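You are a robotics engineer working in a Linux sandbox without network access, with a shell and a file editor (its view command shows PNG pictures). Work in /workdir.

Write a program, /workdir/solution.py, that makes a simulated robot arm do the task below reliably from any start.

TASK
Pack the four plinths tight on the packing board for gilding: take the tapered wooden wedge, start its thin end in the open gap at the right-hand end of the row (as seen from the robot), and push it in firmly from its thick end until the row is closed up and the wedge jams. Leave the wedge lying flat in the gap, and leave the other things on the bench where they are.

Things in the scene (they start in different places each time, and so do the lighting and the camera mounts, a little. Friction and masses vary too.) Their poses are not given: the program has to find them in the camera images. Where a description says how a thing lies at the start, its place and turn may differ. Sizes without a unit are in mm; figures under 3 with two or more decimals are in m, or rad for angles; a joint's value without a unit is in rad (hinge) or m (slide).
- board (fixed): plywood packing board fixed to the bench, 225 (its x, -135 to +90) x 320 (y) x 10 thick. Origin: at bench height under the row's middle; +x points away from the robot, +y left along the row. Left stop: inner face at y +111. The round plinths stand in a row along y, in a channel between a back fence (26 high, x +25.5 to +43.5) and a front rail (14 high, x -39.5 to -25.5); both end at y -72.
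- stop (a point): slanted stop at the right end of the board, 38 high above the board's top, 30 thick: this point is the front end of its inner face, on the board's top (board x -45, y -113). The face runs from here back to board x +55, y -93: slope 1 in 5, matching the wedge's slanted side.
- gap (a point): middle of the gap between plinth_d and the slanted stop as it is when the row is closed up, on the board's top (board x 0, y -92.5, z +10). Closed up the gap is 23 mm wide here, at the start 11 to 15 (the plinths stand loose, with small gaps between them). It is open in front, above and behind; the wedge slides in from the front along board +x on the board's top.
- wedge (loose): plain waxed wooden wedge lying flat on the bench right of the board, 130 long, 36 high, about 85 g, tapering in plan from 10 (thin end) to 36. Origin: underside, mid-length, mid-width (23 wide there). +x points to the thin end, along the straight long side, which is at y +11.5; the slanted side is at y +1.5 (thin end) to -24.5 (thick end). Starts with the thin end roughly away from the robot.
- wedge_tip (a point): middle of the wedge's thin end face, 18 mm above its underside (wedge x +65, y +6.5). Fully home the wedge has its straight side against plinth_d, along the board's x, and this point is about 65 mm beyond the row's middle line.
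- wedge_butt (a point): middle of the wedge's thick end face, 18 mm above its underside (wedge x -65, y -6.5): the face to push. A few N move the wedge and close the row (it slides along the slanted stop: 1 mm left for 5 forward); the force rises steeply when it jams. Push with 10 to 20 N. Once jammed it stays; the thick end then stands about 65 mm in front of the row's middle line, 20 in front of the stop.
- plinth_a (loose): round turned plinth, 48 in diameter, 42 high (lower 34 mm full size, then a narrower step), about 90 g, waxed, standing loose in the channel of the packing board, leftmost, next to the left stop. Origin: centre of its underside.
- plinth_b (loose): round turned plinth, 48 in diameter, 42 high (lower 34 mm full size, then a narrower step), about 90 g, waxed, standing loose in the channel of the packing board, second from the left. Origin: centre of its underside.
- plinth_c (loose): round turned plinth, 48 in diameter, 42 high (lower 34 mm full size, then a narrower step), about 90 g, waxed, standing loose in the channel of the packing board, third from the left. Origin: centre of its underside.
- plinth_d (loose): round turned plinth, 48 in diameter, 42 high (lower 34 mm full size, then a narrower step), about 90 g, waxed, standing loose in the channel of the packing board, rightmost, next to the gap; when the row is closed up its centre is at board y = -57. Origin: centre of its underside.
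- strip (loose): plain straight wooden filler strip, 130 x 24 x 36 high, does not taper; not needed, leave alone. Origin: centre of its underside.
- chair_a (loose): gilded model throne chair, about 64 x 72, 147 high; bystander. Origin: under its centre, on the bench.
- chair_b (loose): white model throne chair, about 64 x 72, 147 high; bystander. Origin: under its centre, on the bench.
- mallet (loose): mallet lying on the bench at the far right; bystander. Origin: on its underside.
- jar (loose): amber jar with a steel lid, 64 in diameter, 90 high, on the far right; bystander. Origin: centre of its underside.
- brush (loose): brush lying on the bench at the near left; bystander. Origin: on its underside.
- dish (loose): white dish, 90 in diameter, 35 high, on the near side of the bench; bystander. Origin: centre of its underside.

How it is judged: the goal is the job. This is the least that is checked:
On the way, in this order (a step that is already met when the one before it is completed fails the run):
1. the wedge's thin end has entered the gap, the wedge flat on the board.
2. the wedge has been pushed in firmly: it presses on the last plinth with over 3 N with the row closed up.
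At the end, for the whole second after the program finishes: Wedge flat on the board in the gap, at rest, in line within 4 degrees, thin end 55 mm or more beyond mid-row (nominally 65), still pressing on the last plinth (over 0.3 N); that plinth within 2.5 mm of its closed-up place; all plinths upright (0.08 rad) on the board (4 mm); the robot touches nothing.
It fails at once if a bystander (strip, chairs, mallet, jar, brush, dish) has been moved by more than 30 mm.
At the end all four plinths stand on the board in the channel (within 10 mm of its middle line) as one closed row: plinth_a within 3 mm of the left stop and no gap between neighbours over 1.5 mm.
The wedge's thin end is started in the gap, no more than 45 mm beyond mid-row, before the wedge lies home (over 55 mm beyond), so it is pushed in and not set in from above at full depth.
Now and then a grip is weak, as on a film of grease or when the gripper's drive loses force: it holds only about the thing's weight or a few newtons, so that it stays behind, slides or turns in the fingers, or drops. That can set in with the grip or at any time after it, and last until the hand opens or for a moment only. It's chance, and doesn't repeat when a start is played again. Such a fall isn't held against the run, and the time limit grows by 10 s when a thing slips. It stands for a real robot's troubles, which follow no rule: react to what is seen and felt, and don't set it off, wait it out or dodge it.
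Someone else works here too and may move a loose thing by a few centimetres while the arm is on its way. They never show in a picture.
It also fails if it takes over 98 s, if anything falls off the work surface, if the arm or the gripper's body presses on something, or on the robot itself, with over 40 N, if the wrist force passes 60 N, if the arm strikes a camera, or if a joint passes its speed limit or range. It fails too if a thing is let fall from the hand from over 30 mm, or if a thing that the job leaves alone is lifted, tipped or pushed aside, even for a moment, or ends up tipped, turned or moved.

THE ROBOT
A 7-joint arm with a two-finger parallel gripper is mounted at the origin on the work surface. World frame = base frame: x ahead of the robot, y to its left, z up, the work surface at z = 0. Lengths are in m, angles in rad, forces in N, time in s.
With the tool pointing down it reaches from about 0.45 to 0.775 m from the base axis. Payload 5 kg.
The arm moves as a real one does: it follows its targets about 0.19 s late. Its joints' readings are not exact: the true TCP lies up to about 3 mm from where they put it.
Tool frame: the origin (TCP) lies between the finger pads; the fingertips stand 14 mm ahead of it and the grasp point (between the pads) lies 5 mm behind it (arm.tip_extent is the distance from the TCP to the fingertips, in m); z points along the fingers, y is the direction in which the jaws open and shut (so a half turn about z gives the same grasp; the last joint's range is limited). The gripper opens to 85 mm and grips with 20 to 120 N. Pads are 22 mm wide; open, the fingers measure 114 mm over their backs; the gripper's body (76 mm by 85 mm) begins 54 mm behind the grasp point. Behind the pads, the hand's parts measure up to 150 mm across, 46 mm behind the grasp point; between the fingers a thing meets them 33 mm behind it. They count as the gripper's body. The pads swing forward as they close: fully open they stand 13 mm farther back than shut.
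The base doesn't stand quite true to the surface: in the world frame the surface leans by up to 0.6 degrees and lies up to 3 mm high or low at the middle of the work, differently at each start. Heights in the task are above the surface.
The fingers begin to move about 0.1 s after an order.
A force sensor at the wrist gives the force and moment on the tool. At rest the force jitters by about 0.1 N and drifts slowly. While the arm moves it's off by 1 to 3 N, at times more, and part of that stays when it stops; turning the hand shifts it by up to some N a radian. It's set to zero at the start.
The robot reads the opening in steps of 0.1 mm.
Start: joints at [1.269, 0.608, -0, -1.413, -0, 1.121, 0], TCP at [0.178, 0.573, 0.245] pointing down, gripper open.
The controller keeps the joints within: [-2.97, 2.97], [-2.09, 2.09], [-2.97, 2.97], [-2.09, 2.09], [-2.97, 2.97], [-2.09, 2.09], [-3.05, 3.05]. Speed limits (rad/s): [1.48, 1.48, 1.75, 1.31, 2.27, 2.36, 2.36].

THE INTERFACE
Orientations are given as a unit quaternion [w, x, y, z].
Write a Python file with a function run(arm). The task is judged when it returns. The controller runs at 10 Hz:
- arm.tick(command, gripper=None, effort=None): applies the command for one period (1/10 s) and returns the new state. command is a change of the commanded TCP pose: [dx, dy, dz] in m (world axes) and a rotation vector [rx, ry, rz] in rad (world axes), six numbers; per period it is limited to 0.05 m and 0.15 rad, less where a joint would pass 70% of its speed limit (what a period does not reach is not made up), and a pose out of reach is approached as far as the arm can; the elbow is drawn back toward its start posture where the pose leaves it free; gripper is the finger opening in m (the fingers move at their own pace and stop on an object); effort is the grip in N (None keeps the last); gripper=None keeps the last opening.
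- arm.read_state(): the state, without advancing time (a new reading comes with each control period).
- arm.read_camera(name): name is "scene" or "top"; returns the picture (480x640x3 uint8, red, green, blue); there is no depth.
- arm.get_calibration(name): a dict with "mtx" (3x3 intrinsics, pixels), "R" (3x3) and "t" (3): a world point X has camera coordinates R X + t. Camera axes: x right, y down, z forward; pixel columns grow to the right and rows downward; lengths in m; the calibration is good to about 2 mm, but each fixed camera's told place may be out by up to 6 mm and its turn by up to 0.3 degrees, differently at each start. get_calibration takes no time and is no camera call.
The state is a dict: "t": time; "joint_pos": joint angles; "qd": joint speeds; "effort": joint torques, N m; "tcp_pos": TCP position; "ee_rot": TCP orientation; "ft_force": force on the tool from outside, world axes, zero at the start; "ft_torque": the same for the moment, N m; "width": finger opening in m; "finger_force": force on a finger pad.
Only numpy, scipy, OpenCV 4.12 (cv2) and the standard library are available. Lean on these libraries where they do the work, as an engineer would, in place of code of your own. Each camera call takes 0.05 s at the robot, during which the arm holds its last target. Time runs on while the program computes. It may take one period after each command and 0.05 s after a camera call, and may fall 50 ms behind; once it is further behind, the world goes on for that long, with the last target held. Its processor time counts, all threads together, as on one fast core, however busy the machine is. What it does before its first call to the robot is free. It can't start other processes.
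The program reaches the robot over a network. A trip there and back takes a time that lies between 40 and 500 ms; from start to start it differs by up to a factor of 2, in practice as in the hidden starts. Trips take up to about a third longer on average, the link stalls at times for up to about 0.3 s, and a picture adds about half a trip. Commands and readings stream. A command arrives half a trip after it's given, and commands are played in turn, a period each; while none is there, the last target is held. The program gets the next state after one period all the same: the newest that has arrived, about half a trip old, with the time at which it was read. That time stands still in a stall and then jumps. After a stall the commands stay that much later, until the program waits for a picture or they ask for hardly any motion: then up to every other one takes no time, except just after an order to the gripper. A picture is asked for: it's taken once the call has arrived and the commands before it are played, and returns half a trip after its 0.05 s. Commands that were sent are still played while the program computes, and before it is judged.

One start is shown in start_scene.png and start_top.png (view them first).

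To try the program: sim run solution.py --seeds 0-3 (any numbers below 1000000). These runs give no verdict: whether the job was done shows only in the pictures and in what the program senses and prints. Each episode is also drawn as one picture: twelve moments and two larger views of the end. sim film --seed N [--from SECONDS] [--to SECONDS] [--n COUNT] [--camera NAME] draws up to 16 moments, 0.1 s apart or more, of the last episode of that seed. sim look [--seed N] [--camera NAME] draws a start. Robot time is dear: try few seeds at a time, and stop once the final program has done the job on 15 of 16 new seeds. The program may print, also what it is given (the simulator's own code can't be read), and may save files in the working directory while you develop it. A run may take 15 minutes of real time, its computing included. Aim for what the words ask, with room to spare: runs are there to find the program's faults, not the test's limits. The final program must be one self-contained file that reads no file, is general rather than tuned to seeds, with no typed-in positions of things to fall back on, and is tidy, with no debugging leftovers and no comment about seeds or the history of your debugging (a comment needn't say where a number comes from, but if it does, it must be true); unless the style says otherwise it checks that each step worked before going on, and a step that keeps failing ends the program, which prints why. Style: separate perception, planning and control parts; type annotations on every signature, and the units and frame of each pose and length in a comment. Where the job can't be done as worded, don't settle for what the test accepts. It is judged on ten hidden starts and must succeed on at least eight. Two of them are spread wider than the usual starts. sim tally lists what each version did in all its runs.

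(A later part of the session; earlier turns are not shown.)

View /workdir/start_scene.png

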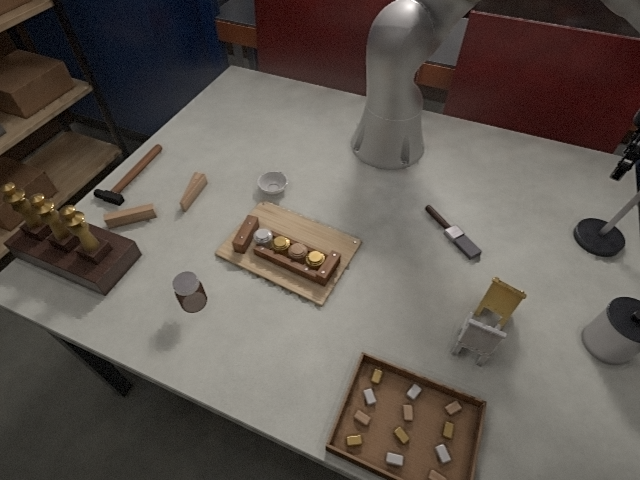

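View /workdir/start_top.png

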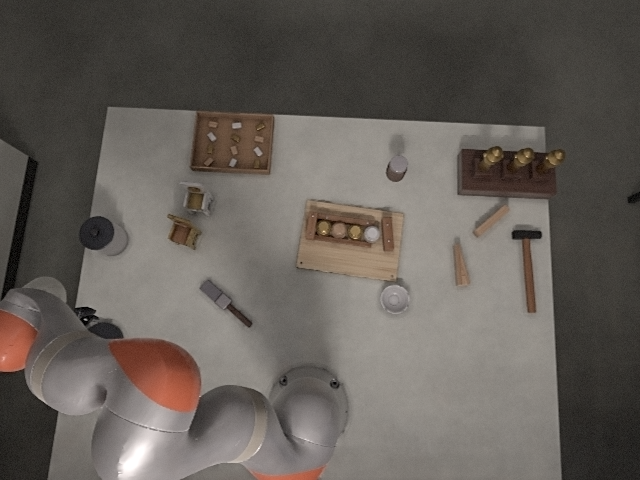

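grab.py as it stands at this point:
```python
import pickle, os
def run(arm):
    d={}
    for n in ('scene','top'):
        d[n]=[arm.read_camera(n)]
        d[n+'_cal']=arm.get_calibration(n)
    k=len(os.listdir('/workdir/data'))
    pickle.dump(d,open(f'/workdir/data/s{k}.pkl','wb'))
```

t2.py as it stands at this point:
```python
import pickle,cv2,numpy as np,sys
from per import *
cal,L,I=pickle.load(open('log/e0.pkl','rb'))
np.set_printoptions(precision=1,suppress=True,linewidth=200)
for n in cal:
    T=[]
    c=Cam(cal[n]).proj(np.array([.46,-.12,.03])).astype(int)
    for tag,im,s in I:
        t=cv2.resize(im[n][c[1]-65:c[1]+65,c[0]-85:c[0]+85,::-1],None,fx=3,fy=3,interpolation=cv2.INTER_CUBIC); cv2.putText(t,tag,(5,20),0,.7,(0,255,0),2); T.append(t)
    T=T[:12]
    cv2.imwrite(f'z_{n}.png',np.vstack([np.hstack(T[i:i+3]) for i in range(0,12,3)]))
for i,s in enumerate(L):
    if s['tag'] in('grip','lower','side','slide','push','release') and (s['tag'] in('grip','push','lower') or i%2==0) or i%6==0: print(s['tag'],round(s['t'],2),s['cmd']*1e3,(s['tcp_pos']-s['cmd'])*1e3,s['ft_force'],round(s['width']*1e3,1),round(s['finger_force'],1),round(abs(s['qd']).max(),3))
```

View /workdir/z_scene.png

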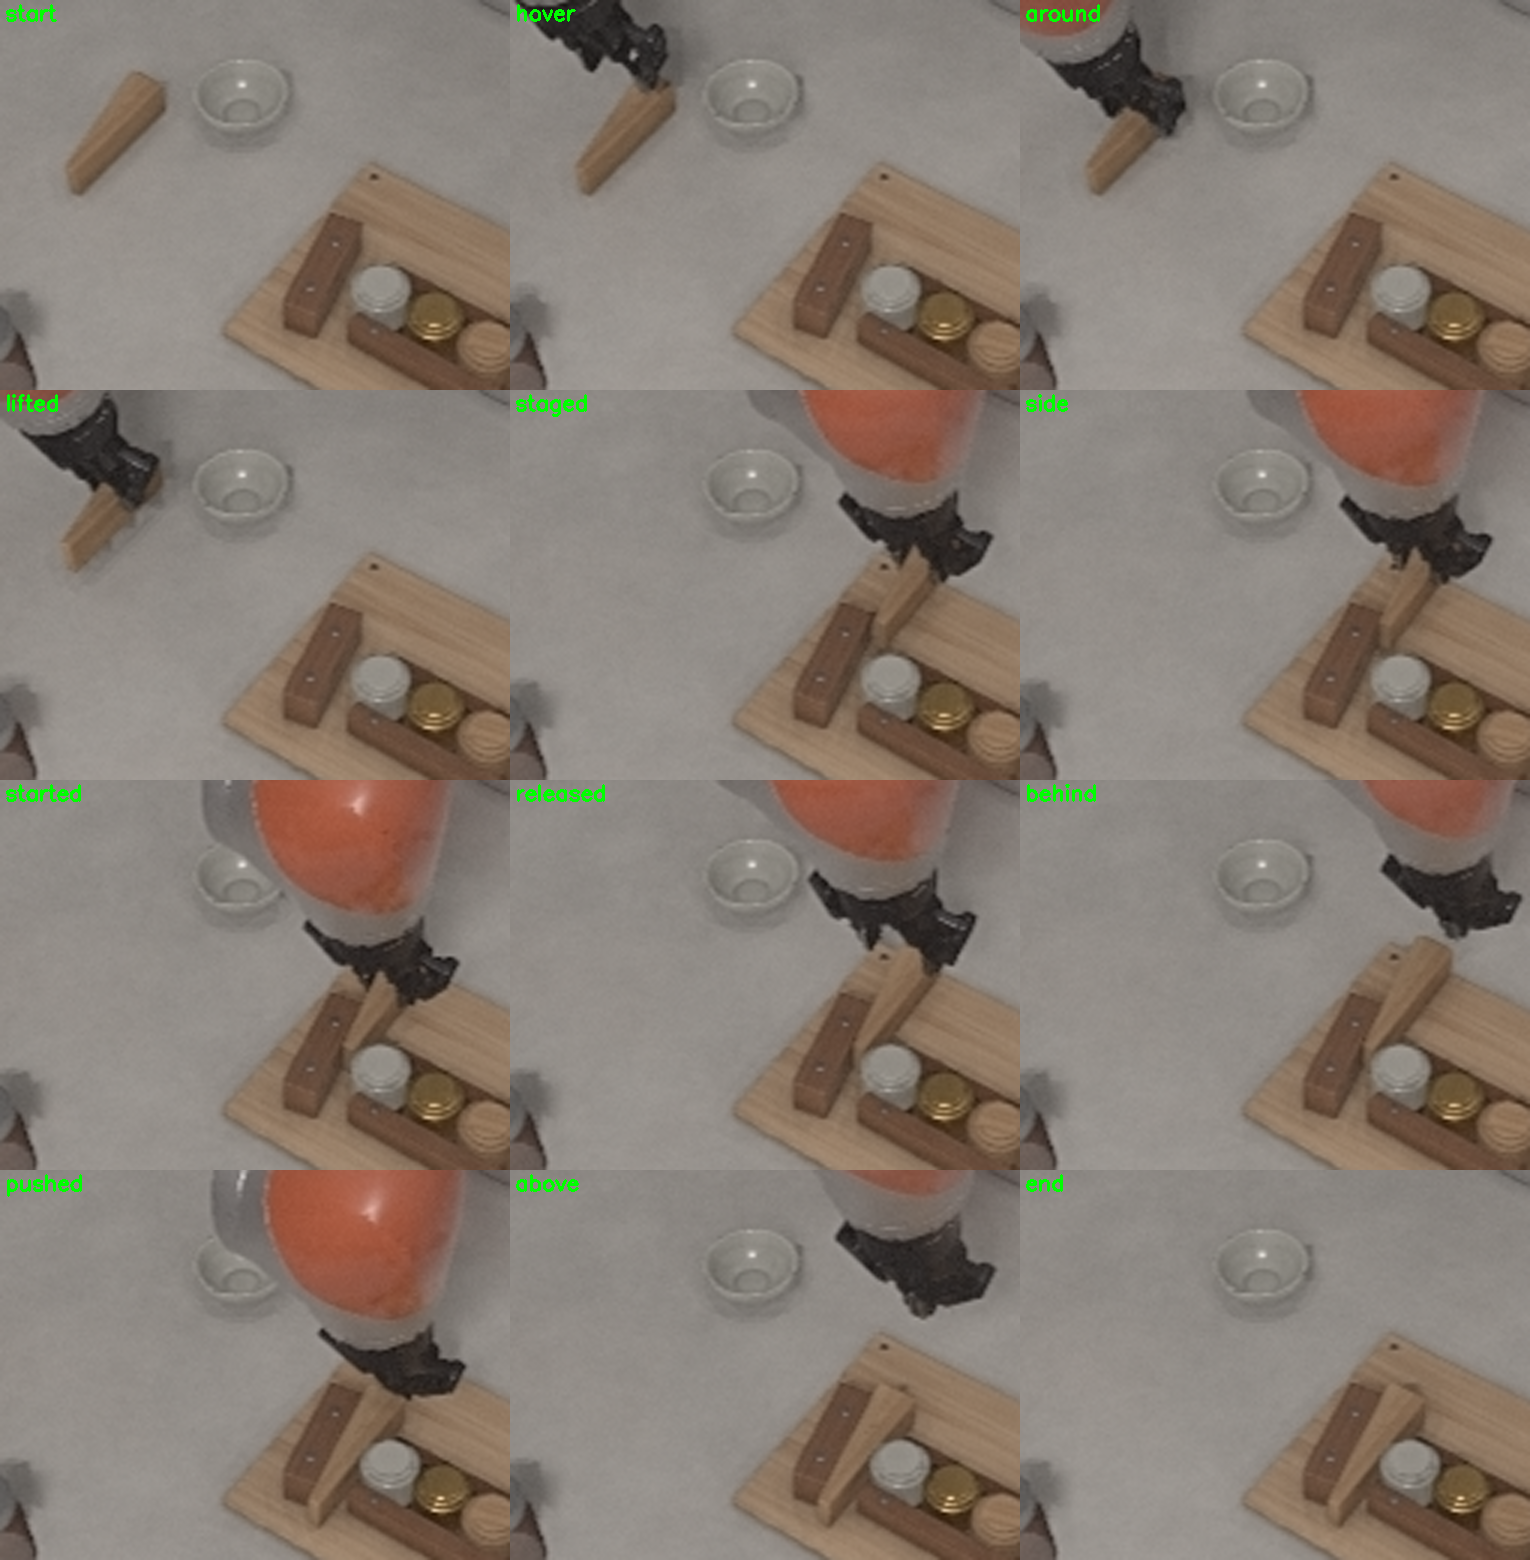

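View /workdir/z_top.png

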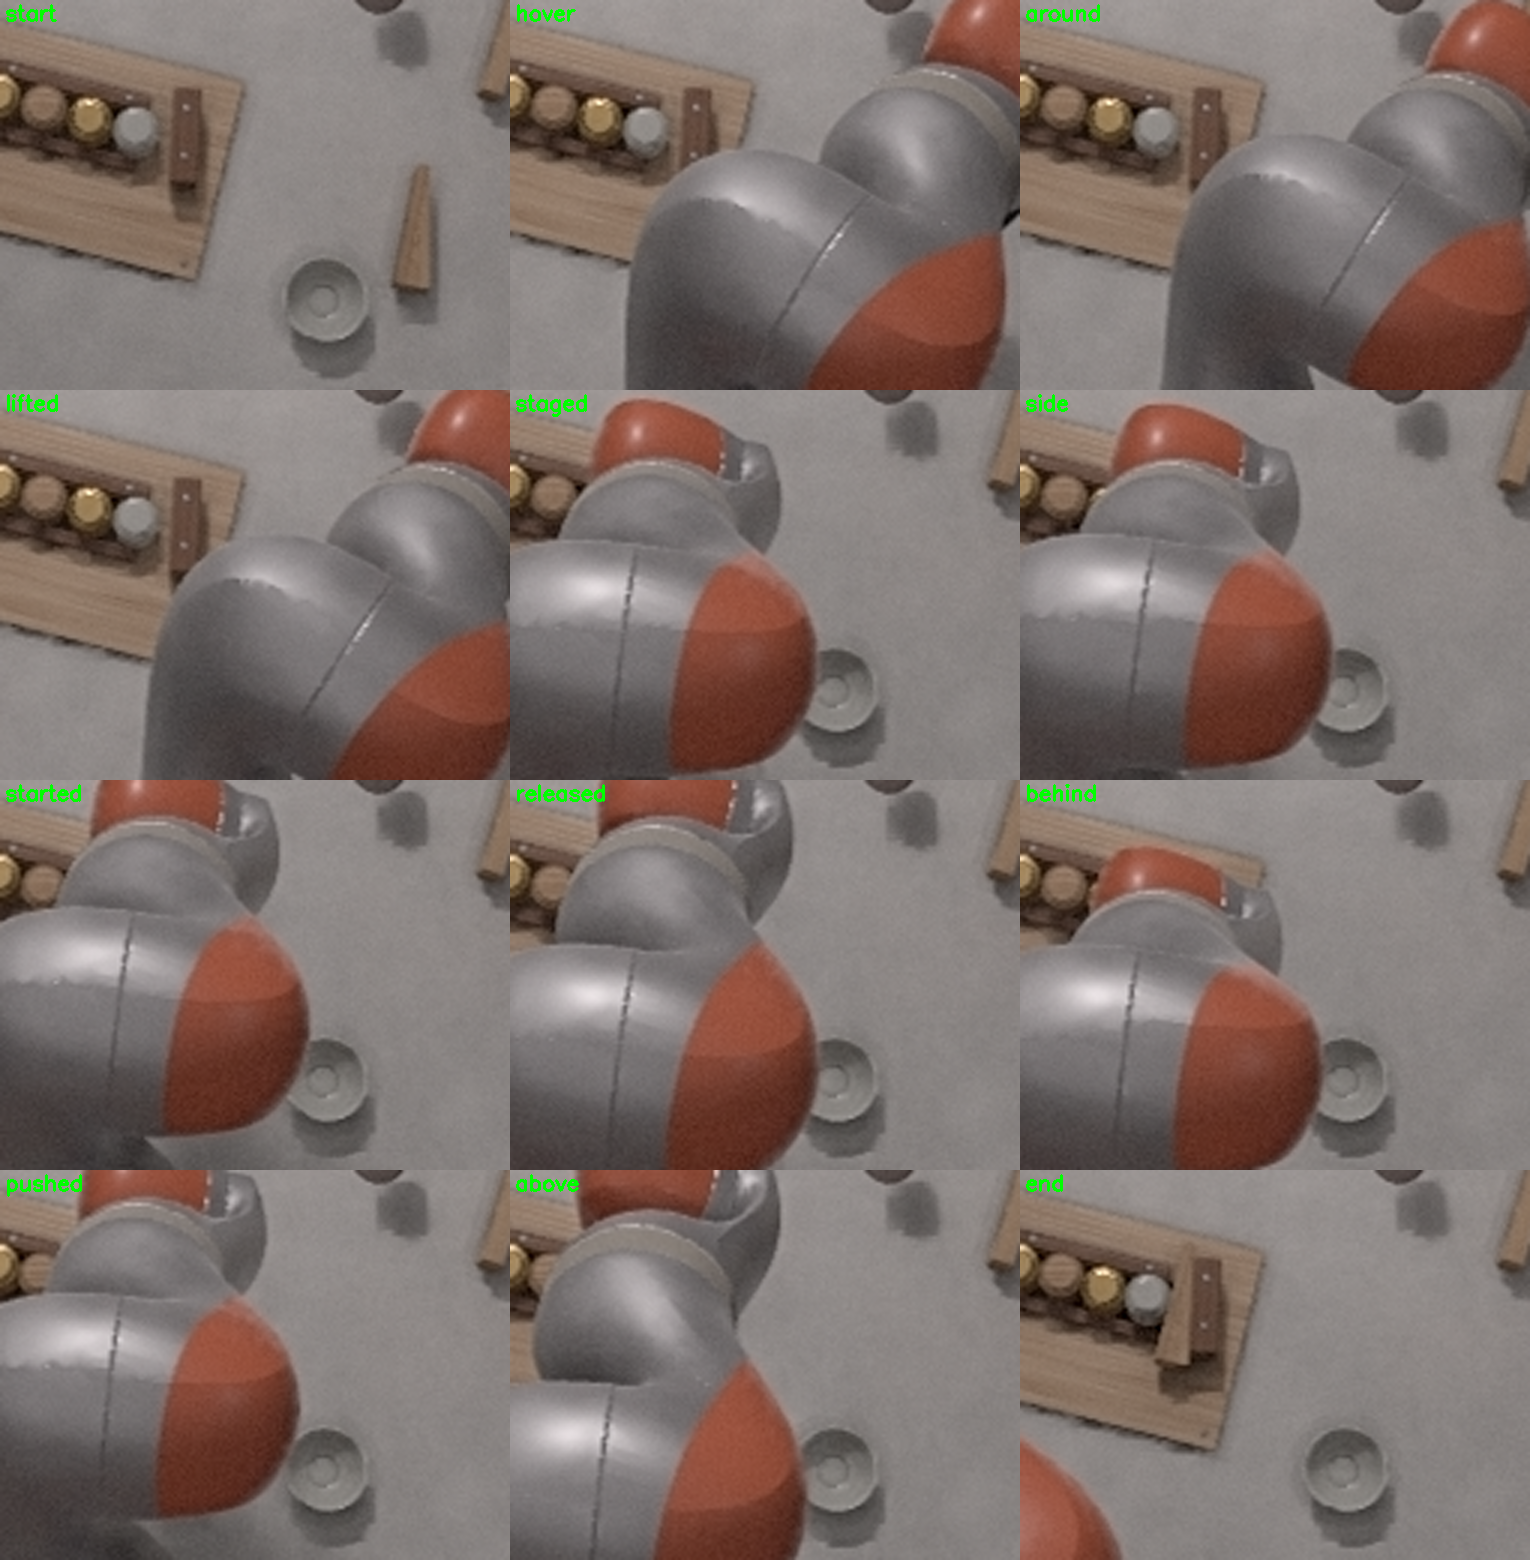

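```bash
cd /workdir; cat > p1.py <<'E'
"""Pack the plinths: start the wedge in the gap, then push it home from its thick end.

Lengths are in m, angles in rad, forces in N, times in s. A planar pose is [x, y, yaw].
Frames:
  world  the robot's base frame, as its joint readings give it
  bench  the world as the cameras see it (a few mm off); z is the height above the bench
  board, wedge  the things' own frames, as in the task description
"""
from __future__ import annotations

from dataclasses import dataclass
from typing import Any, Callable, Iterator

import cv2
import numpy as np
from scipy.optimize import least_squares, minimize
from scipy.spatial.transform import Rotation
from scipy.special import ndtr

Array = np.ndarray


class Setback(Exception):
    """A step did not work; a fresh look and another attempt may help."""


class GiveUp(Exception):
    """The job cannot be carried on."""


# ======================================================================================
# Geometry
# ======================================================================================

# Outlines: [x, y] corners in m, counter-clockwise, in the board or the wedge frame.
BOARD = np.array([[-0.135, -0.160], [0.090, -0.160], [0.090, 0.160], [-0.135, 0.160]])
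STOP = np.array([[-0.045, -0.113], [-0.039, -0.1424], [0.061, -0.1224], [0.055, -0.093]])
ROW = np.array([[-0.0395, -0.072], [0.0435, -0.072], [0.0435, 0.145], [-0.0395, 0.145]])
WEDGE = np.array([[-0.065, -0.0245], [0.065, 0.0015], [0.065, 0.0115], [-0.065, 0.0115]])
WEDGE_TIP = np.array([0.065, 0.0065])     # m, wedge frame
WEDGE_BUTT = np.array([-0.065, -0.0065])  # m, wedge frame
WEDGE_MASS_CENTRE = np.array([-0.012, -0.0012])  # m, wedge frame
BOARD_TOP = 0.010     # m above the bench
ROW_TOP = 0.052       # m above the bench: the plinths, the highest things on the board
WEDGE_HEIGHT = 0.036  # m
DISH_HEIGHT = 0.035   # m
DISH_RADIUS = 0.045   # m
SLOPE = 0.2           # of the stop's face and of the wedge's slanted side
HOME_DEPTH = 0.065    # m, board x of the wedge's tip when it is home
HOME_Y = -0.0925      # m, board y of the wedge's origin when it is home
MIDLINE_YAW = float(np.arctan(SLOPE / 2))  # rad, wedge frame: the line from butt to tip


def wrap(angle: Array | float) -> Array | float:
    """The same angle in [-pi, pi) rad."""
    return (angle + np.pi) % (2 * np.pi) - np.pi


def heading(yaw: float) -> Array:
    """Horizontal unit vector [x, y, 0] at the given yaw (rad)."""
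    return np.array([np.cos(yaw), np.sin(yaw), 0.0])


def transform(pose: Array, points: Array) -> Array:
    """Points [x, y] or [x, y, z] (m) from the frame at `pose` into its parent; broadcasts."""
    c, s = np.cos(pose[..., 2]), np.sin(pose[..., 2])
    x = pose[..., 0] + c * points[..., 0] - s * points[..., 1]
    y = pose[..., 1] + s * points[..., 0] + c * points[..., 1]
    height = [np.broadcast_to(points[..., 2], x.shape)] if points.shape[-1] == 3 else []
    return np.stack([x, y, *height], axis=-1)


def compose(a: Array, b: Array) -> Array:
    """Planar pose `b`, given in the frame at `a`, expressed in the parent of `a`."""
    yaw = wrap(a[..., 2:] + b[..., 2:])
    return np.concatenate([transform(a, b[..., :2]), yaw], axis=-1)


def relative(a: Array, b: Array) -> Array:
    """Planar pose `b` expressed in the frame at `a`; both are given in one parent frame."""
    return compose(a * [0, 0, -1], b - a * [1, 1, 0])


def raised(points: Array, z: float) -> Array:
    """Points [x, y] as [x, y, z] (m)."""
    return np.concatenate([points, np.full((*points.shape[:-1], 1), z)], axis=-1)


def prism(outline: Array, height: float) -> Array:
    """Corners (m) of an outline extruded from z = 0 to `height`."""
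    return np.vstack([raised(outline, 0.0), raised(outline, height)])


def outside(outline: Array, points: Array) -> Array:
    """How far points lie outside a convex counter-clockwise outline (negative inside)."""
    sides = np.roll(outline, -1, axis=0) - outline
    normals = sides[:, ::-1] * [1, -1] / np.linalg.norm(sides, axis=1, keepdims=True)
    return (points @ normals.T - (outline * normals).sum(axis=1)).max(axis=-1)


def grid(*axes: Array | list[float]) -> Array:
    """Every combination of the axes' values, one per row."""
    return np.stack(np.meshgrid(*axes, indexing="ij"), axis=-1).reshape(-1, len(axes))


def span(reach: float, step: float) -> Array:
    """Values from -reach to +reach, `step` apart, zero among them."""
    count = round(reach / step)
    return np.arange(-count, count + 1) * step


# ======================================================================================
# Perception
# ======================================================================================

WORK_AREA = np.array([[0.20, -0.65], [0.90, 0.35]])  # m, bench frame: corners of the search
WOODY = 0.17        # log red/blue ratio, over the bench's, from which a pixel may be wood
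EDGE_BINS = 16      # edge directions told apart
EDGE_SCALE = 0.04   # log brightness per pixel: an edge this steep gives evidence 0.5
MIN_EVIDENCE = 0.2  # mean evidence along a thing's edges for it to count as seen


@dataclass
class Camera:
    """Pinhole camera: a bench point X (m) has camera coordinates rotation @ X + offset."""
    matrix: Array
    rotation: Array
    offset: Array

    @property
    def centre(self) -> Array:
        """Position in m, bench frame."""
        return -self.rotation.T @ self.offset

    def project(self, points: Array) -> Array:
        """Pixels [column, row] of bench points (m)."""
        rays = points @ (self.matrix @ self.rotation).T + self.matrix @ self.offset
        return rays[..., :2] / rays[..., 2:]

    def unproject(self, pixels: Array, z: float) -> Array:
        """Bench [x, y] (m) where the pixels' rays pass height `z` (m)."""
        rays = raised(pixels, 1.0) @ np.linalg.inv(self.matrix @ self.rotation).T
        return (self.centre + rays * (z - self.centre[2]) / rays[:, 2:])[:, :2]

    def aligned(self, seen: Array, agreed: Array) -> Camera:
        """This camera, moved so that what it saw at pose `seen` is at `agreed` (bench frame)."""
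        error = compose(seen, relative(agreed, np.zeros(3)))
        turn = Rotation.from_euler("z", error[2]).as_matrix()
        return Camera(self.matrix, self.rotation @ turn,
                      self.offset + self.rotation @ raised(error[:2], 0.0))


def sample(image: Array, pixels: Array) -> Array:
    """Bilinear values of a one-channel image at an (n, m, 2) array of pixels."""
    return cv2.remap(image, pixels.astype(np.float32), None, cv2.INTER_LINEAR)


class Picture:
    """A camera image, with its colours taken relative to the grey of the bench."""

    def __init__(self, camera: Camera, image: Array) -> None:
        self.camera = camera
        self.image = image
        spots = camera.project(grid(*np.linspace(*WORK_AREA, 30).T, [0.0]))[None]
        colours = [np.log(channel.astype(np.float32) + 5) for channel in cv2.split(image)]
        red, green, blue = [c - colours[1] for c in colours]
        self.brightness = colours[1] - np.median(sample(colours[1], spots))
        self.warmth = red - blue - np.median(sample(red - blue, spots))
        self.redness = red - green - np.median(sample(red - green, spots))

    def wood_blobs(self) -> Iterator[tuple[Array, float, float]]:
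        """Wood-coloured patches: bench pose (x along the long side), length and width (m)."""
        contours, _ = cv2.findContours(np.uint8(self.warmth > WOODY), cv2.RETR_EXTERNAL,
                                       cv2.CHAIN_APPROX_NONE)
        for contour in (c[:, 0] for c in contours if len(c) > 40):
            points = self.camera.unproject(contour, WEDGE_HEIGHT / 2).astype(np.float32)
            centre, (a, b), degrees = cv2.minAreaRect(points)
            if np.all((WORK_AREA[0] < centre) & (centre < WORK_AREA[1])):
                yield np.array([*centre, np.radians(degrees + 90 * (a < b))]), max(a, b), min(a, b)

    def fit_silhouette(self, corners: Array, pose: Array) -> tuple[Array, float]:
        """Bench pose and rms misfit of a convex wooden thing (corners in m, its own frame)."""
        def distance(at: Array, pixels: Array) -> Array:
            hull = cv2.convexHull(np.float32(self.camera.project(transform(at, corners))),
                                  returnPoints=False)[:, 0]
            return outside(self.camera.project(transform(at, corners[hull])), pixels)

        wood = np.exp(self.brightness + self.redness) * (1 - np.exp(-self.warmth))
        for _ in range(2):
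            box = self.camera.project(transform(pose, corners)).astype(int)
            pixels = grid(*map(np.arange, box.min(axis=0) - 5, box.max(axis=0) + 6))
            pixels = pixels[np.abs(distance(pose, pixels)) < 4]
            values = sample(wood, pixels[None])[0]
            values /= max(np.median(values[distance(pose, pixels) < -2]), 0.02)
            # Unknowns: the pose, then the contrast, growth and blur of the outline.
            fit = least_squares(
                lambda p: p[3] * ndtr((p[4] - distance(p[:3], pixels)) / p[5]) - values,
                [*pose, 1.0, 0.0, 2.0], x_scale=[0.003, 0.003, 0.03, 1, 1, 1],
                loss="soft_l1", f_scale=0.15, max_nfev=12)
            pose = fit.x[:3]
        return np.array([*pose[:2], wrap(pose[2])]), float(np.sqrt(np.mean(fit.fun ** 2)))


@dataclass
class Shape:
    """Points along a thing's edges (m, its own frame, z from its underside)."""
    points: Array
    tangents: Array
    faces: Array  # (2, n, 3): outward normals of the two faces that meet at each point


def wedge_shape(spacing: float) -> Shape:
    """The wedge's twelve edges, sampled every `spacing` m."""
    up = np.array([0.0, 0.0, 1.0])
    lift = up * WEDGE_HEIGHT
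    corners = raised(WEDGE, 0.0)
    ends = np.roll(corners, -1, axis=0)
    normals = np.cross(ends - corners, up)
    rows = []
    for a, b, normal, before in zip(corners, ends, normals, np.roll(normals, 1, axis=0)):
        for start, end, other in ((a, b, -up), (a + lift, b + lift, up), (a, a + lift, before)):
            length = np.linalg.norm(end - start)
            count = max(1, round(length / spacing))
            rows += [(start + (end - start) * (i + 0.5) / count, (end - start) / length,
                      normal, other) for i in range(count)]
    points, tangents, *faces = map(np.array, zip(*rows))
    return Shape(points, tangents, np.array(faces))


def dish_shape() -> Shape:
    """The dish's rim."""
    radial = np.array([heading(a) for a in np.linspace(0, 2 * np.pi, 28, endpoint=False)])
    return Shape(radial * DISH_RADIUS + [0, 0, DISH_HEIGHT], np.cross([0, 0, 1], radial),
                 np.tile([0.0, 0.0, 1.0], (2, len(radial), 1)))


class EdgeMap:
    """Evidence (0 to 1) of an edge at each pixel and direction, in a window of a picture."""

    def __init__(self, picture: Picture, allowed: Array, area: Array,
                 background: Picture | None = None) -> None:
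        """Covers the points `area` (m, bench frame); edges of the background do not count."""
        self.camera = picture.camera
        box = self.camera.project(area)
        size = np.array(allowed.shape[::-1])
        self.corner = np.clip(box.min(axis=0).astype(int) - 45, 0, size - 2)
        far = np.clip(box.max(axis=0).astype(int) + 45, self.corner + 2, size)
        window = np.s_[self.corner[1]:far[1], self.corner[0]:far[0]]

        def layers(source: Picture) -> Array:
            return np.dstack([source.brightness[window], source.warmth[window],
                              2 * source.redness[window]])

        steepness = self._steepness(layers(picture))
        if background is not None:
            steepness = np.minimum(steepness, self._steepness(layers(picture) - layers(background)))
        evidence = steepness / (steepness + EDGE_SCALE) * allowed[window]
        self.rows = evidence.shape[1]
        self.sharp = np.vstack(evidence).astype(np.float32)
        self.broad = cv2.GaussianBlur(self.sharp, (0, 0), 0.8)

    @staticmethod
    def _steepness(layers: Array) -> Array:
        """Per direction: the gradient across it less the gradient along it."""
        gx, gy = (cv2.Sobel(layers, cv2.CV_32F, *axis, scale=1 / 8) for axis in ((1, 0), (0, 1)))
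        xx, xy, yy = ((a * b).sum(axis=2) for a, b in ((gx, gx), (gx, gy), (gy, gy)))
        angles = np.arange(EDGE_BINS, dtype=np.float32)[:, None, None] * np.pi / EDGE_BINS
        c, s = np.cos(angles), np.sin(angles)
        along = np.sqrt(np.maximum(c * c * xx + 2 * c * s * xy + s * s * yy, 0))
        return np.maximum(np.roll(along, EDGE_BINS // 2, axis=0) - along, 0)

    def evidence(self, shape: Shape, poses: Array, z: float, broad: bool = False) -> Array:
        """Mean evidence on the edges that face the camera, per bench pose, underside at `z` m."""
        points = shape.points + [0, 0, z]
        pixels = self.camera.project(transform(poses[:, None], points))
        ahead = self.camera.project(transform(poses[:, None], points + 0.002 * shape.tangents))
        along = ahead - pixels
        bins = np.rint(np.arctan2(along[..., 1], along[..., 0]) * EDGE_BINS / np.pi) % EDGE_BINS
        eye = raised(relative(poses, self.camera.centre)[:, :2], self.camera.centre[2])
        facing = np.any([eye @ n.T > (n * points).sum(axis=1) for n in shape.faces], axis=0)
        pixels -= self.corner
        in_window = (pixels[..., 1] >= 0) & (pixels[..., 1] <= self.rows - 1)
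        pixels[..., 1] += bins * self.rows
        values = sample(self.broad if broad else self.sharp, pixels)
        return (values * (facing & in_window)).sum(axis=1) / facing.sum(axis=1)


def best_match(maps: list[EdgeMap], coarse: Shape, fine: Shape, poses: Array,
               z: float) -> tuple[Array, float]:
    """Refines the most promising of the bench poses; gives the best one and its evidence."""
    def score(shape: Shape, at: Array, broad: bool) -> Array:
        return np.mean([edges.evidence(shape, at, z, broad) for edges in maps], axis=0)

    scores = np.concatenate([score(coarse, chunk, True)
                             for chunk in np.array_split(poses, len(poses) // 2000 + 1)])
    steps = np.vstack([np.zeros(3), np.diag([0.002, 0.002, 0.03])])
    fits = [minimize(lambda p: -score(fine, p[None], False)[0], start, method="Nelder-Mead",
                     options={"initial_simplex": start + steps, "xatol": 3e-4, "fatol": 1e-3})
            for start in poses[np.argsort(-scores)[:4]]]
    best = min(fits, key=lambda fit: fit.fun)
    return best.x, -best.fun


class Eyes:
    """Finds the board, the wedge and the dish. All results are in the bench frame."""

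    COARSE_WEDGE, FINE_WEDGE, DISH = wedge_shape(0.016), wedge_shape(0.004), dish_shape()

    def __init__(self, arm: Any) -> None:
        """Surveys the untouched bench with both cameras."""
        self.arm = arm
        told = {name: arm.get_calibration(name) for name in ("top", "scene")}
        self.cameras = {name: Camera(c["mtx"], c["R"], c["t"]) for name, c in told.items()}
        pictures = {name: self.take(name) for name in told}
        boards = {name: self._find_board(picture) for name, picture in pictures.items()}
        self.board = np.mean(list(boards.values()), axis=0)  # planar pose
        for name, picture in pictures.items():
            picture.camera = self.cameras[name] = picture.camera.aligned(boards[name], self.board)
        self.first_wedge = self._find_wedge(list(pictures.values()))  # planar pose
        self.backgrounds = {name: self._without_wedge(p) for name, p in pictures.items()}
        self.dish = None  # [x, y] of its centre in m, once seen
        self._find_dish(list(pictures.values()),
                        grid(*map(np.arange, *WORK_AREA, (0.005, 0.005)), [0.0]))

    def take(self, name: str) -> Picture:
        return Picture(self.cameras[name], self.arm.read_camera(name))

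    @staticmethod
    def _find_board(picture: Picture) -> Array:
        size = np.ptp(BOARD, axis=0)
        fits = []
        for pose, length, width in picture.wood_blobs():
            if abs(length - size[1]) < 0.06 and abs(width - size[0]) < 0.06:
                centre = np.array([*pose[:2], pose[2] % np.pi - np.pi / 2])
                guess = compose(centre, raised(-BOARD.mean(axis=0), 0.0))
                fits.append(picture.fit_silhouette(prism(BOARD, BOARD_TOP), guess))
        if not fits:
            raise Setback("the board is not in view")
        return min(fits, key=lambda fit: fit[1])[0]

    @staticmethod
    def _find_wedge(pictures: list[Picture]) -> Array:
        """The wedge-sized patch whose taper fits; the straight strip fits much worse."""
        for picture in pictures:
            fits = [picture.fit_silhouette(prism(WEDGE, WEDGE_HEIGHT), pose + [0, 0, flip])
                    for pose, length, width in picture.wood_blobs()
                    if 0.11 < length < 0.18 and width < 0.08 for flip in (0, np.pi)]
            pose, misfit = min(fits, key=lambda fit: fit[1], default=(None, np.inf))
            if misfit < 0.115:
                return pose
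        raise Setback("the wedge is not in view")

    def _without_wedge(self, picture: Picture) -> Picture:
        corners = picture.camera.project(transform(self.first_wedge, prism(WEDGE, WEDGE_HEIGHT)))
        mask = np.zeros(picture.image.shape[:2], np.uint8)
        cv2.fillConvexPoly(mask, cv2.convexHull(np.int32(np.rint(corners))), 1)
        mask = cv2.dilate(mask, np.ones((7, 7), np.uint8))
        return Picture(picture.camera, cv2.inpaint(picture.image, mask, 3, cv2.INPAINT_TELEA))

    def _find_dish(self, pictures: list[Picture], poses: Array) -> None:
        """Updates the dish's place if its rim shows near one of the bench poses."""
        maps = []
        for picture in pictures:
            pale = np.uint8((picture.warmth < WOODY) & (picture.brightness > -0.9))
            maps.append(EdgeMap(picture, cv2.erode(pale, np.ones((3, 3), np.uint8)),
                                raised(poses[:, :2], DISH_HEIGHT)))
        pose, evidence = best_match(maps, self.DISH, self.DISH, poses, 0.0)
        self.dbg = evidence
        if evidence > 1.5 * MIN_EVIDENCE:
            self.dish = pose[:2]

    def _wedge_edges(self, name: str, picture: Picture, poses: Array) -> EdgeMap:
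        """New edges that border on wood; those of the black fingers are left out."""
        kernel = np.ones((3, 3), np.uint8)
        wood = (picture.warmth > WOODY) & (picture.redness < 0.5)
        fingers = (picture.brightness < -0.7) & (picture.warmth < WOODY)
        allowed = cv2.dilate(np.uint8(wood), kernel) > cv2.dilate(np.uint8(fingers), kernel)
        return EdgeMap(picture, allowed, raised(poses[:, :2], WEDGE_HEIGHT), self.backgrounds[name])

    def track_wedge(self, guess: Array, z: float, reach: float, turn: float,
                    with_dish: bool = False) -> Array | None:
        """The wedge within `reach` m and `turn` rad of a pose, its underside at `z` m.

        Uses the scene camera only: the working arm hides the wedge from the top camera.
        """
        picture = self.take("scene")
        poses = guess + grid(span(reach, 0.003), span(reach, 0.003), span(turn, 0.06))
        pose, evidence = best_match([self._wedge_edges("scene", picture, poses)],
                                    self.COARSE_WEDGE, self.FINE_WEDGE, poses, z)
        self.ev = evidence
        if with_dish and self.dish is not None:
            nearby = grid(span(0.06, 0.004), span(0.06, 0.004), [0.0])
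            self._find_dish([picture], raised(self.dish, 0.0) + nearby)
        return pose if evidence > MIN_EVIDENCE else None
E
cat > t3.py <<'E'
import pickle,time
from p1 import *
np.set_printoptions(precision=1,suppress=True,linewidth=200)
S=np.array([1e3,1e3,57.3])
class A:
    def __init__(s,cal,im): s.cal=cal;s.im=im
    def get_calibration(s,n): return s.cal[n]
    def read_camera(s,n): return s.im[n]
def draw(im,cam,pose,z,dish=None,k=4,half=(60,45)):
    P=cam.project(transform(pose,prism(WEDGE,.036)+[0,0,z])); c=P.mean(0).astype(int)-half
    t=cv2.resize(im[c[1]:c[1]+2*half[1],c[0]:c[0]+2*half[0],::-1],None,fx=k,fy=k,interpolation=cv2.INTER_CUBIC)
    for q in P: cv2.circle(t,tuple(np.int32((q-c+.5)*k)),2,(0,255,0),-1)
    if dish is not None:
        for q in cam.project(transform(raised(dish,0),Eyes.DISH.points)): cv2.circle(t,tuple(np.int32((q-c+.5)*k)),1,(0,0,255),-1)
    return t
def mont(T,n,f='z.png'):
    T=T+[T[0]*0]*(-len(T)%n); cv2.imwrite(f,np.vstack([np.hstack(T[i:i+n]) for i in range(0,len(T),n)]))
if __name__=='__main__':
  T=[]
  for k in range(9):
    d=pickle.load(open(f'data/s{k}.pkl','rb')); a=A({n:d[n+'_cal'] for n in('top','scene')},{n:d[n][0] for n in('top','scene')})
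    t=time.process_time(); e=Eyes(a); t1=time.process_time(); ev=e.dbg; d0=e.dish
    w=e.track_wedge(e.first_wedge+[.02,-.03,.2],0,.06,.36,True)
    print(k,e.board*S,e.first_wedge*S,(w-e.first_wedge)*S,'ev %.2f dish %.2f %.2f'%(e.ev,ev,e.dbg),(e.dish-d0)*1e3,relative(e.board,raised(d0,0))[:2]*1e3,relative(w,raised(d0,0))[:2]*1e3,'t %.2f %.2f'%(t1-t,time.process_time()-t1))
    T.append(draw(a.im['scene'],e.cameras['scene'],w,0,d0))
  cal,L,I=pickle.load(open('log/e0.pkl','rb')); a=A(cal,I[0][1]); e=Eyes(a)
  for tag,im,s in I[1:]:
    a.im=im; dep={'staged':-.035,'side':-.035,'pushed':.065,'above':.065,'end':.065}.get(tag,0)
    z={'hover':0,'around':0,'lifted':.02,'staged':.017,'side':.012,'started':.012}.get(tag,.01)
    g=e.first_wedge if tag in('hover','around','lifted') else compose(e.board,np.array([dep-.065,-.1055+dep/5,0]))
    t=time.process_time();w=e.track_wedge(g,z,.03,.24); print(tag,'%.2f'%e.ev,None if w is None else relative(e.board,w)*S,'%.2f'%(time.process_time()-t))
    if w is not None: T.append(draw(im['scene'],e.cameras['scene'],w,z))
  mont(T,4)
E
python3 t3.py
```

View /workdir/z.png

```text
0 [551.3 -12.   15.6] [ 611.  -292.    53.6] [ 0.5  3.  -0.5] ev 0.63 dish 0.48 0.48 [6.2 1. ] [-237.8 -164.6] [-103.2  228.9] t 1.21 0.20
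1 [551.8 -51.2 -16.7] [ 455.4 -304.6    9.7] [-0.1  0.2 -0.7] ev 0.54 dish 0.48 0.48 [5.1 1.2] [-156.5 -272.9] [-124.2   57.1] t 1.13 0.20
2 [683.2 -65.7   3. ] [ 481.9 -389.1  -20. ] [ 1.2  2.1 -1.1] ev 0.59 dish 0.45 0.54 [5.8 6.4] [-333.2 -101.6] [-191.4  143. ] t 1.15 0.22
3 [552.8   5.4  -4.2] [ 457.5 -329.7   -4.2] [-0.9  1.6  0.2] ev 0.67 dish 0.55 0.59 [-0.3  1.8] [-183.5 -223.2] [-111.5  116.7] t 1.06 0.21
4 [525.1  78.   -9.4] [ 443.  -287.3   -8. ] [-0.   1.8 -0.4] ev 0.66 dish 0.45 0.45 [2.1 1.2] [-125.2 -292.5] [-101.8   81.3] t 1.13 0.20
5 [662.8 -25.8   9.6] [ 415.8 -279.    25.6] [-1.7 -0.1  0.3] ev 0.57 dish 0.58 0.57 [1.8 1. ] [-350.1 -130.3] [-38.1  92.2] t 1.18 0.21
6 [578.9 103.6 -12.2] [ 442.5 -269.2   57.6] [ 1.   1.9 -0.9] ev 0.59 dish 0.44 0.44 [6.7 1.3] [-191.3 -357.6] [-18.2 140.1] t 1.20 0.22
7 [473.5 -12.  -11.2] [ 437.3 -320.    45.2] [ 0.5  1.7 -0.1] ev 0.52 dish 0.58 0.58 [4.2 0. ] [ -78.4 -262.8] [-19.7 110.2] t 0.98 0.19
8 [582.3  18.5  12.6] [ 564.9 -387.7   24.8] [0.7 4.5 0.8] ev 0.41 dish 0.49 0.51 [7.8 0.4] [-279.4 -173.1] [-122.5  249.5] t 1.05 0.20
hover 0.59 [ -22.  -372.1    1.5] 0.06
around 0.36 [ -20.3 -371.7    0.9] 0.06
lifted 0.42 [ -21.7 -372.2    0.9] 0.06
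staged 0.30 [ -96.5 -102.     0.3] 0.07
side 0.30 [ -98.5 -109.4    3. ] 0.07
started 0.31 [ -63.4 -100.6    0.8] 0.06
released 0.39 [ -55.6 -100.4    0.3] 0.06
behind 0.49 [ -64.8 -101.3    0.6] 0.07
pushed 0.54 [  3.8 -87.5  -0.5] 0.06
above 0.53 [  5.6 -87.4  -0.6] 0.06
end 0.52 [  4.9 -87.3  -0.1] 0.06
```

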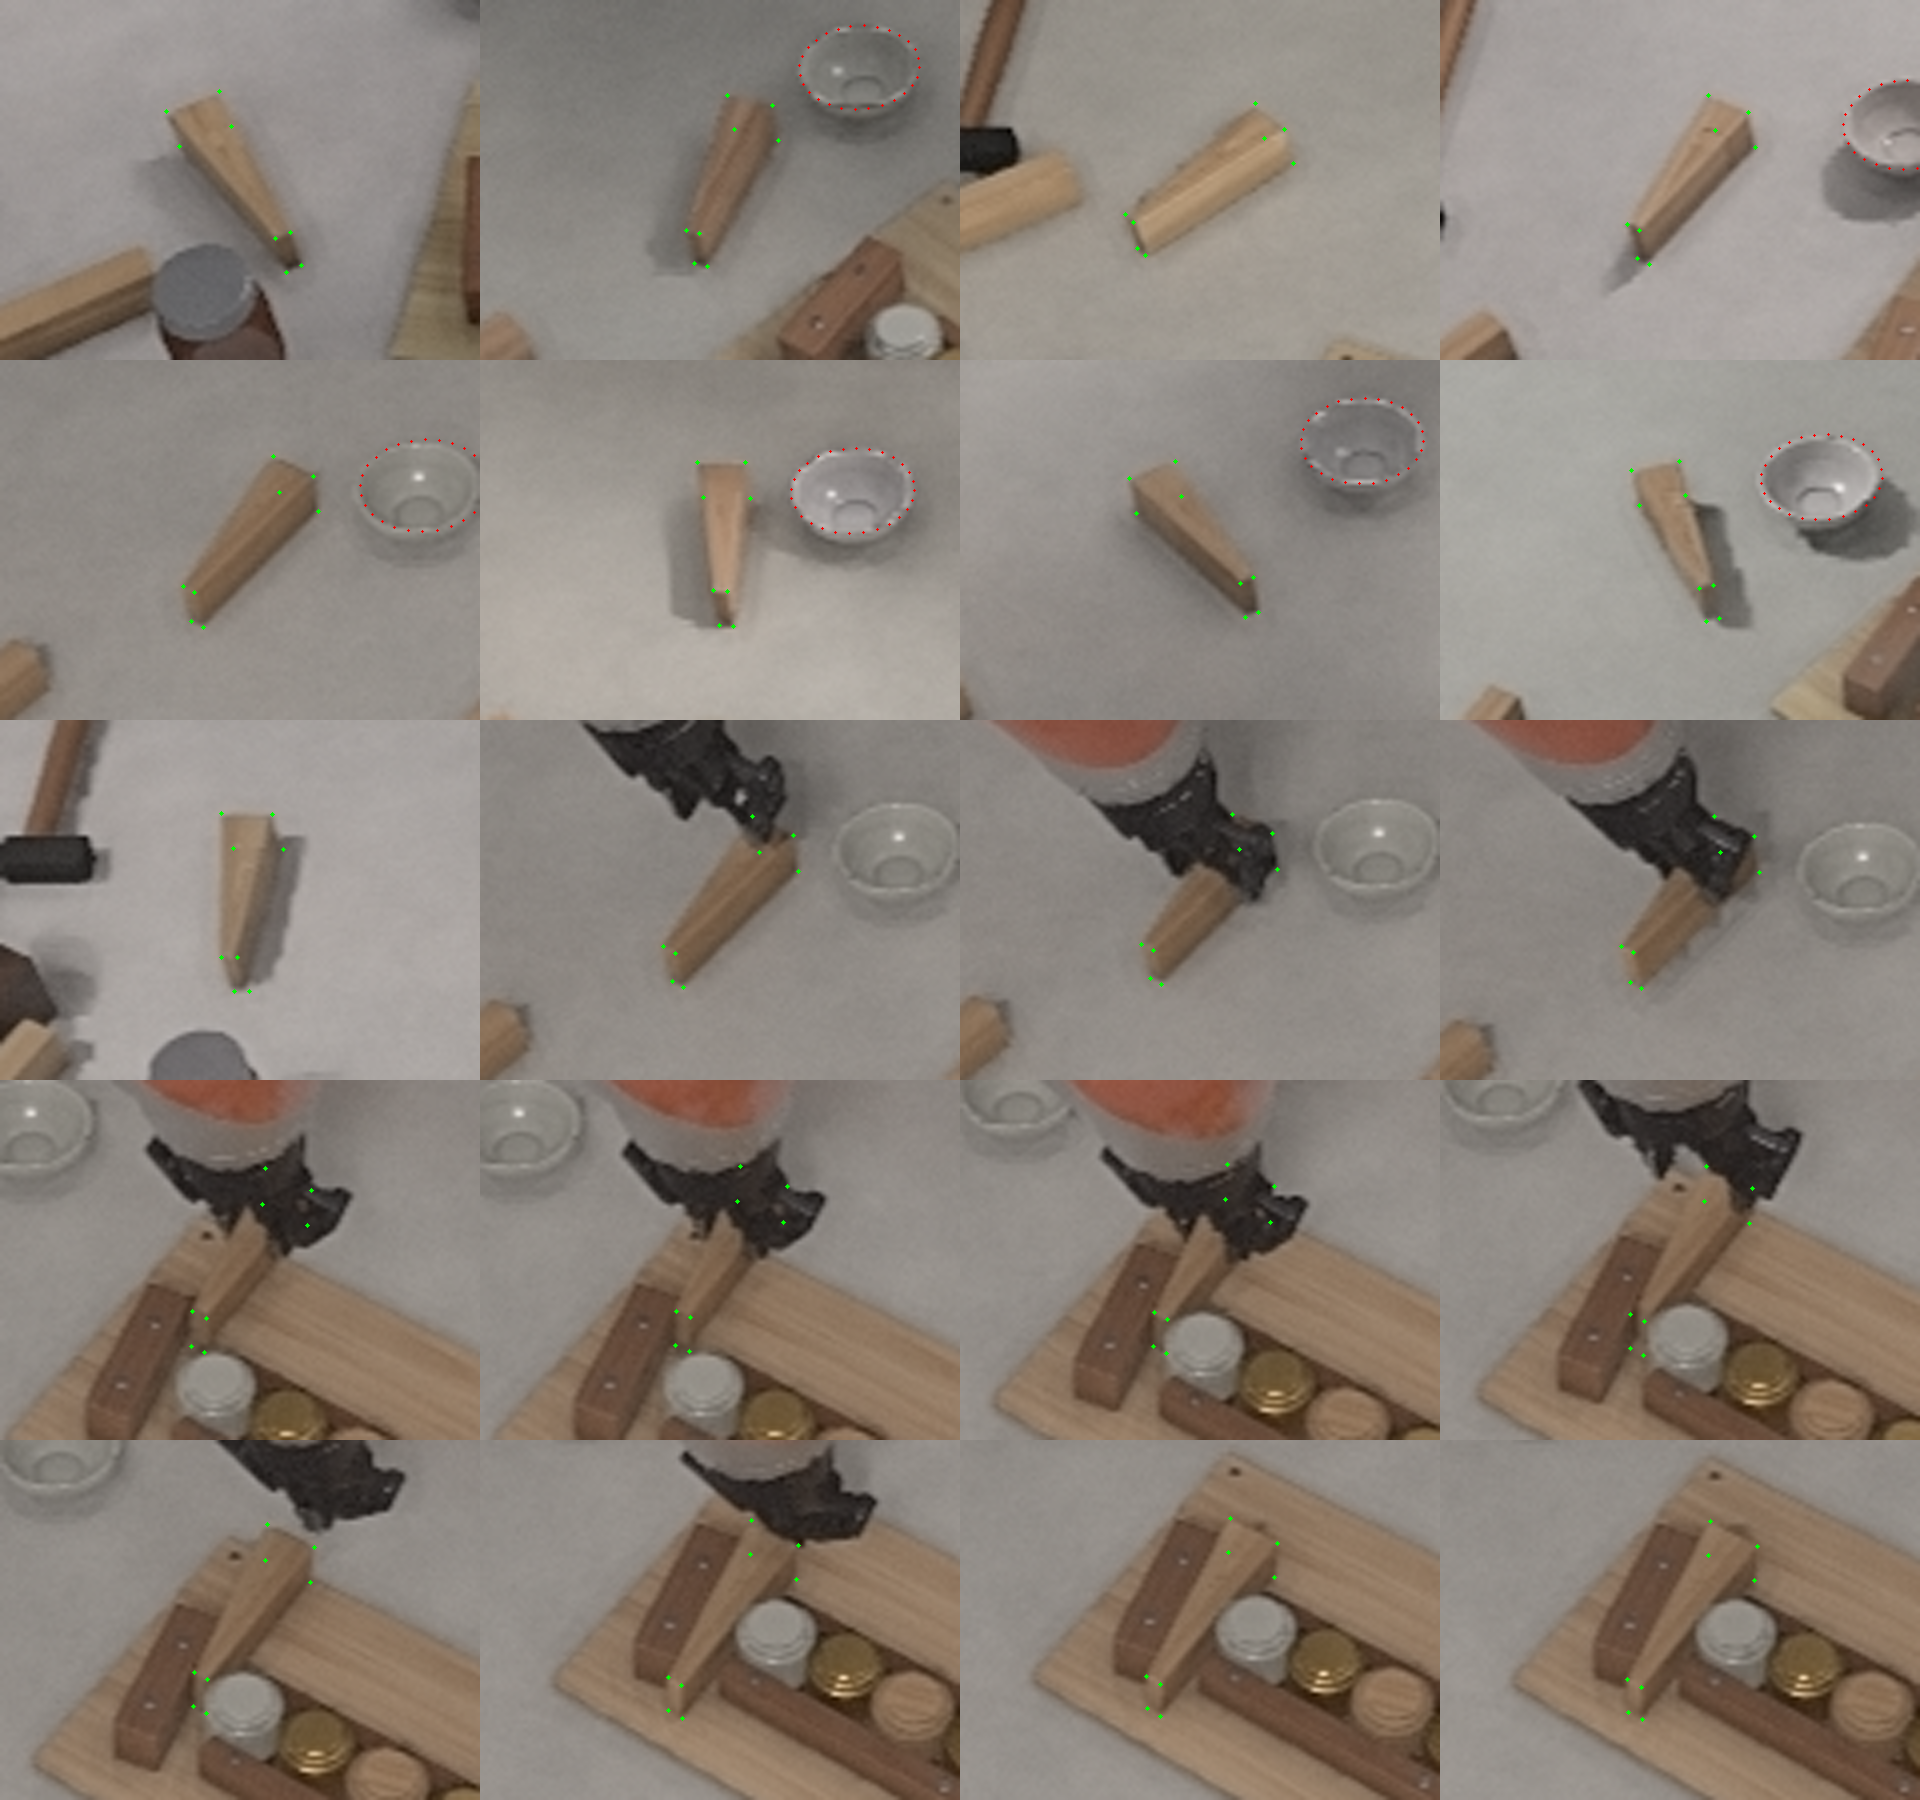

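```bash
cd /workdir; cat > t4.py <<'E'
from t3 import *
Es=[]
for k in range(9):
    d=pickle.load(open(f'data/s{k}.pkl','rb')); a=A({n:d[n+'_cal'] for n in('top','scene')},{n:d[n][0] for n in('top','scene')}); Es.append((Eyes(a),a))
xs=np.arange(.11,-.155,-.0004); ys=np.arange(.18,-.18,-.0004); G=grid(xs,ys).reshape(len(xs),len(ys),2)
T=[]
for z in (.01,.048):
  for n in('top','scene'):
    o=np.mean([cv2.remap(a.im[n],e.cameras[n].project(transform(e.board,raised(G,z))).astype('f4'),None,cv2.INTER_CUBIC) for e,a in Es],0)[...,::-1]*1.4
    o=o.clip(0,255).astype('u1').copy()
    for P in ([BOARD] if z<.02 else [STOP,np.array([[-.04,.111],[.04,.111]])]):
        cv2.polylines(o,[np.int32(np.c_[(.18-P[:,1]),(.11-P[:,0])]/.0004)],True,(0,255,0))
    T.append(o)
mont(T,2)
E
python3 t4.py
```

View /workdir/z.png

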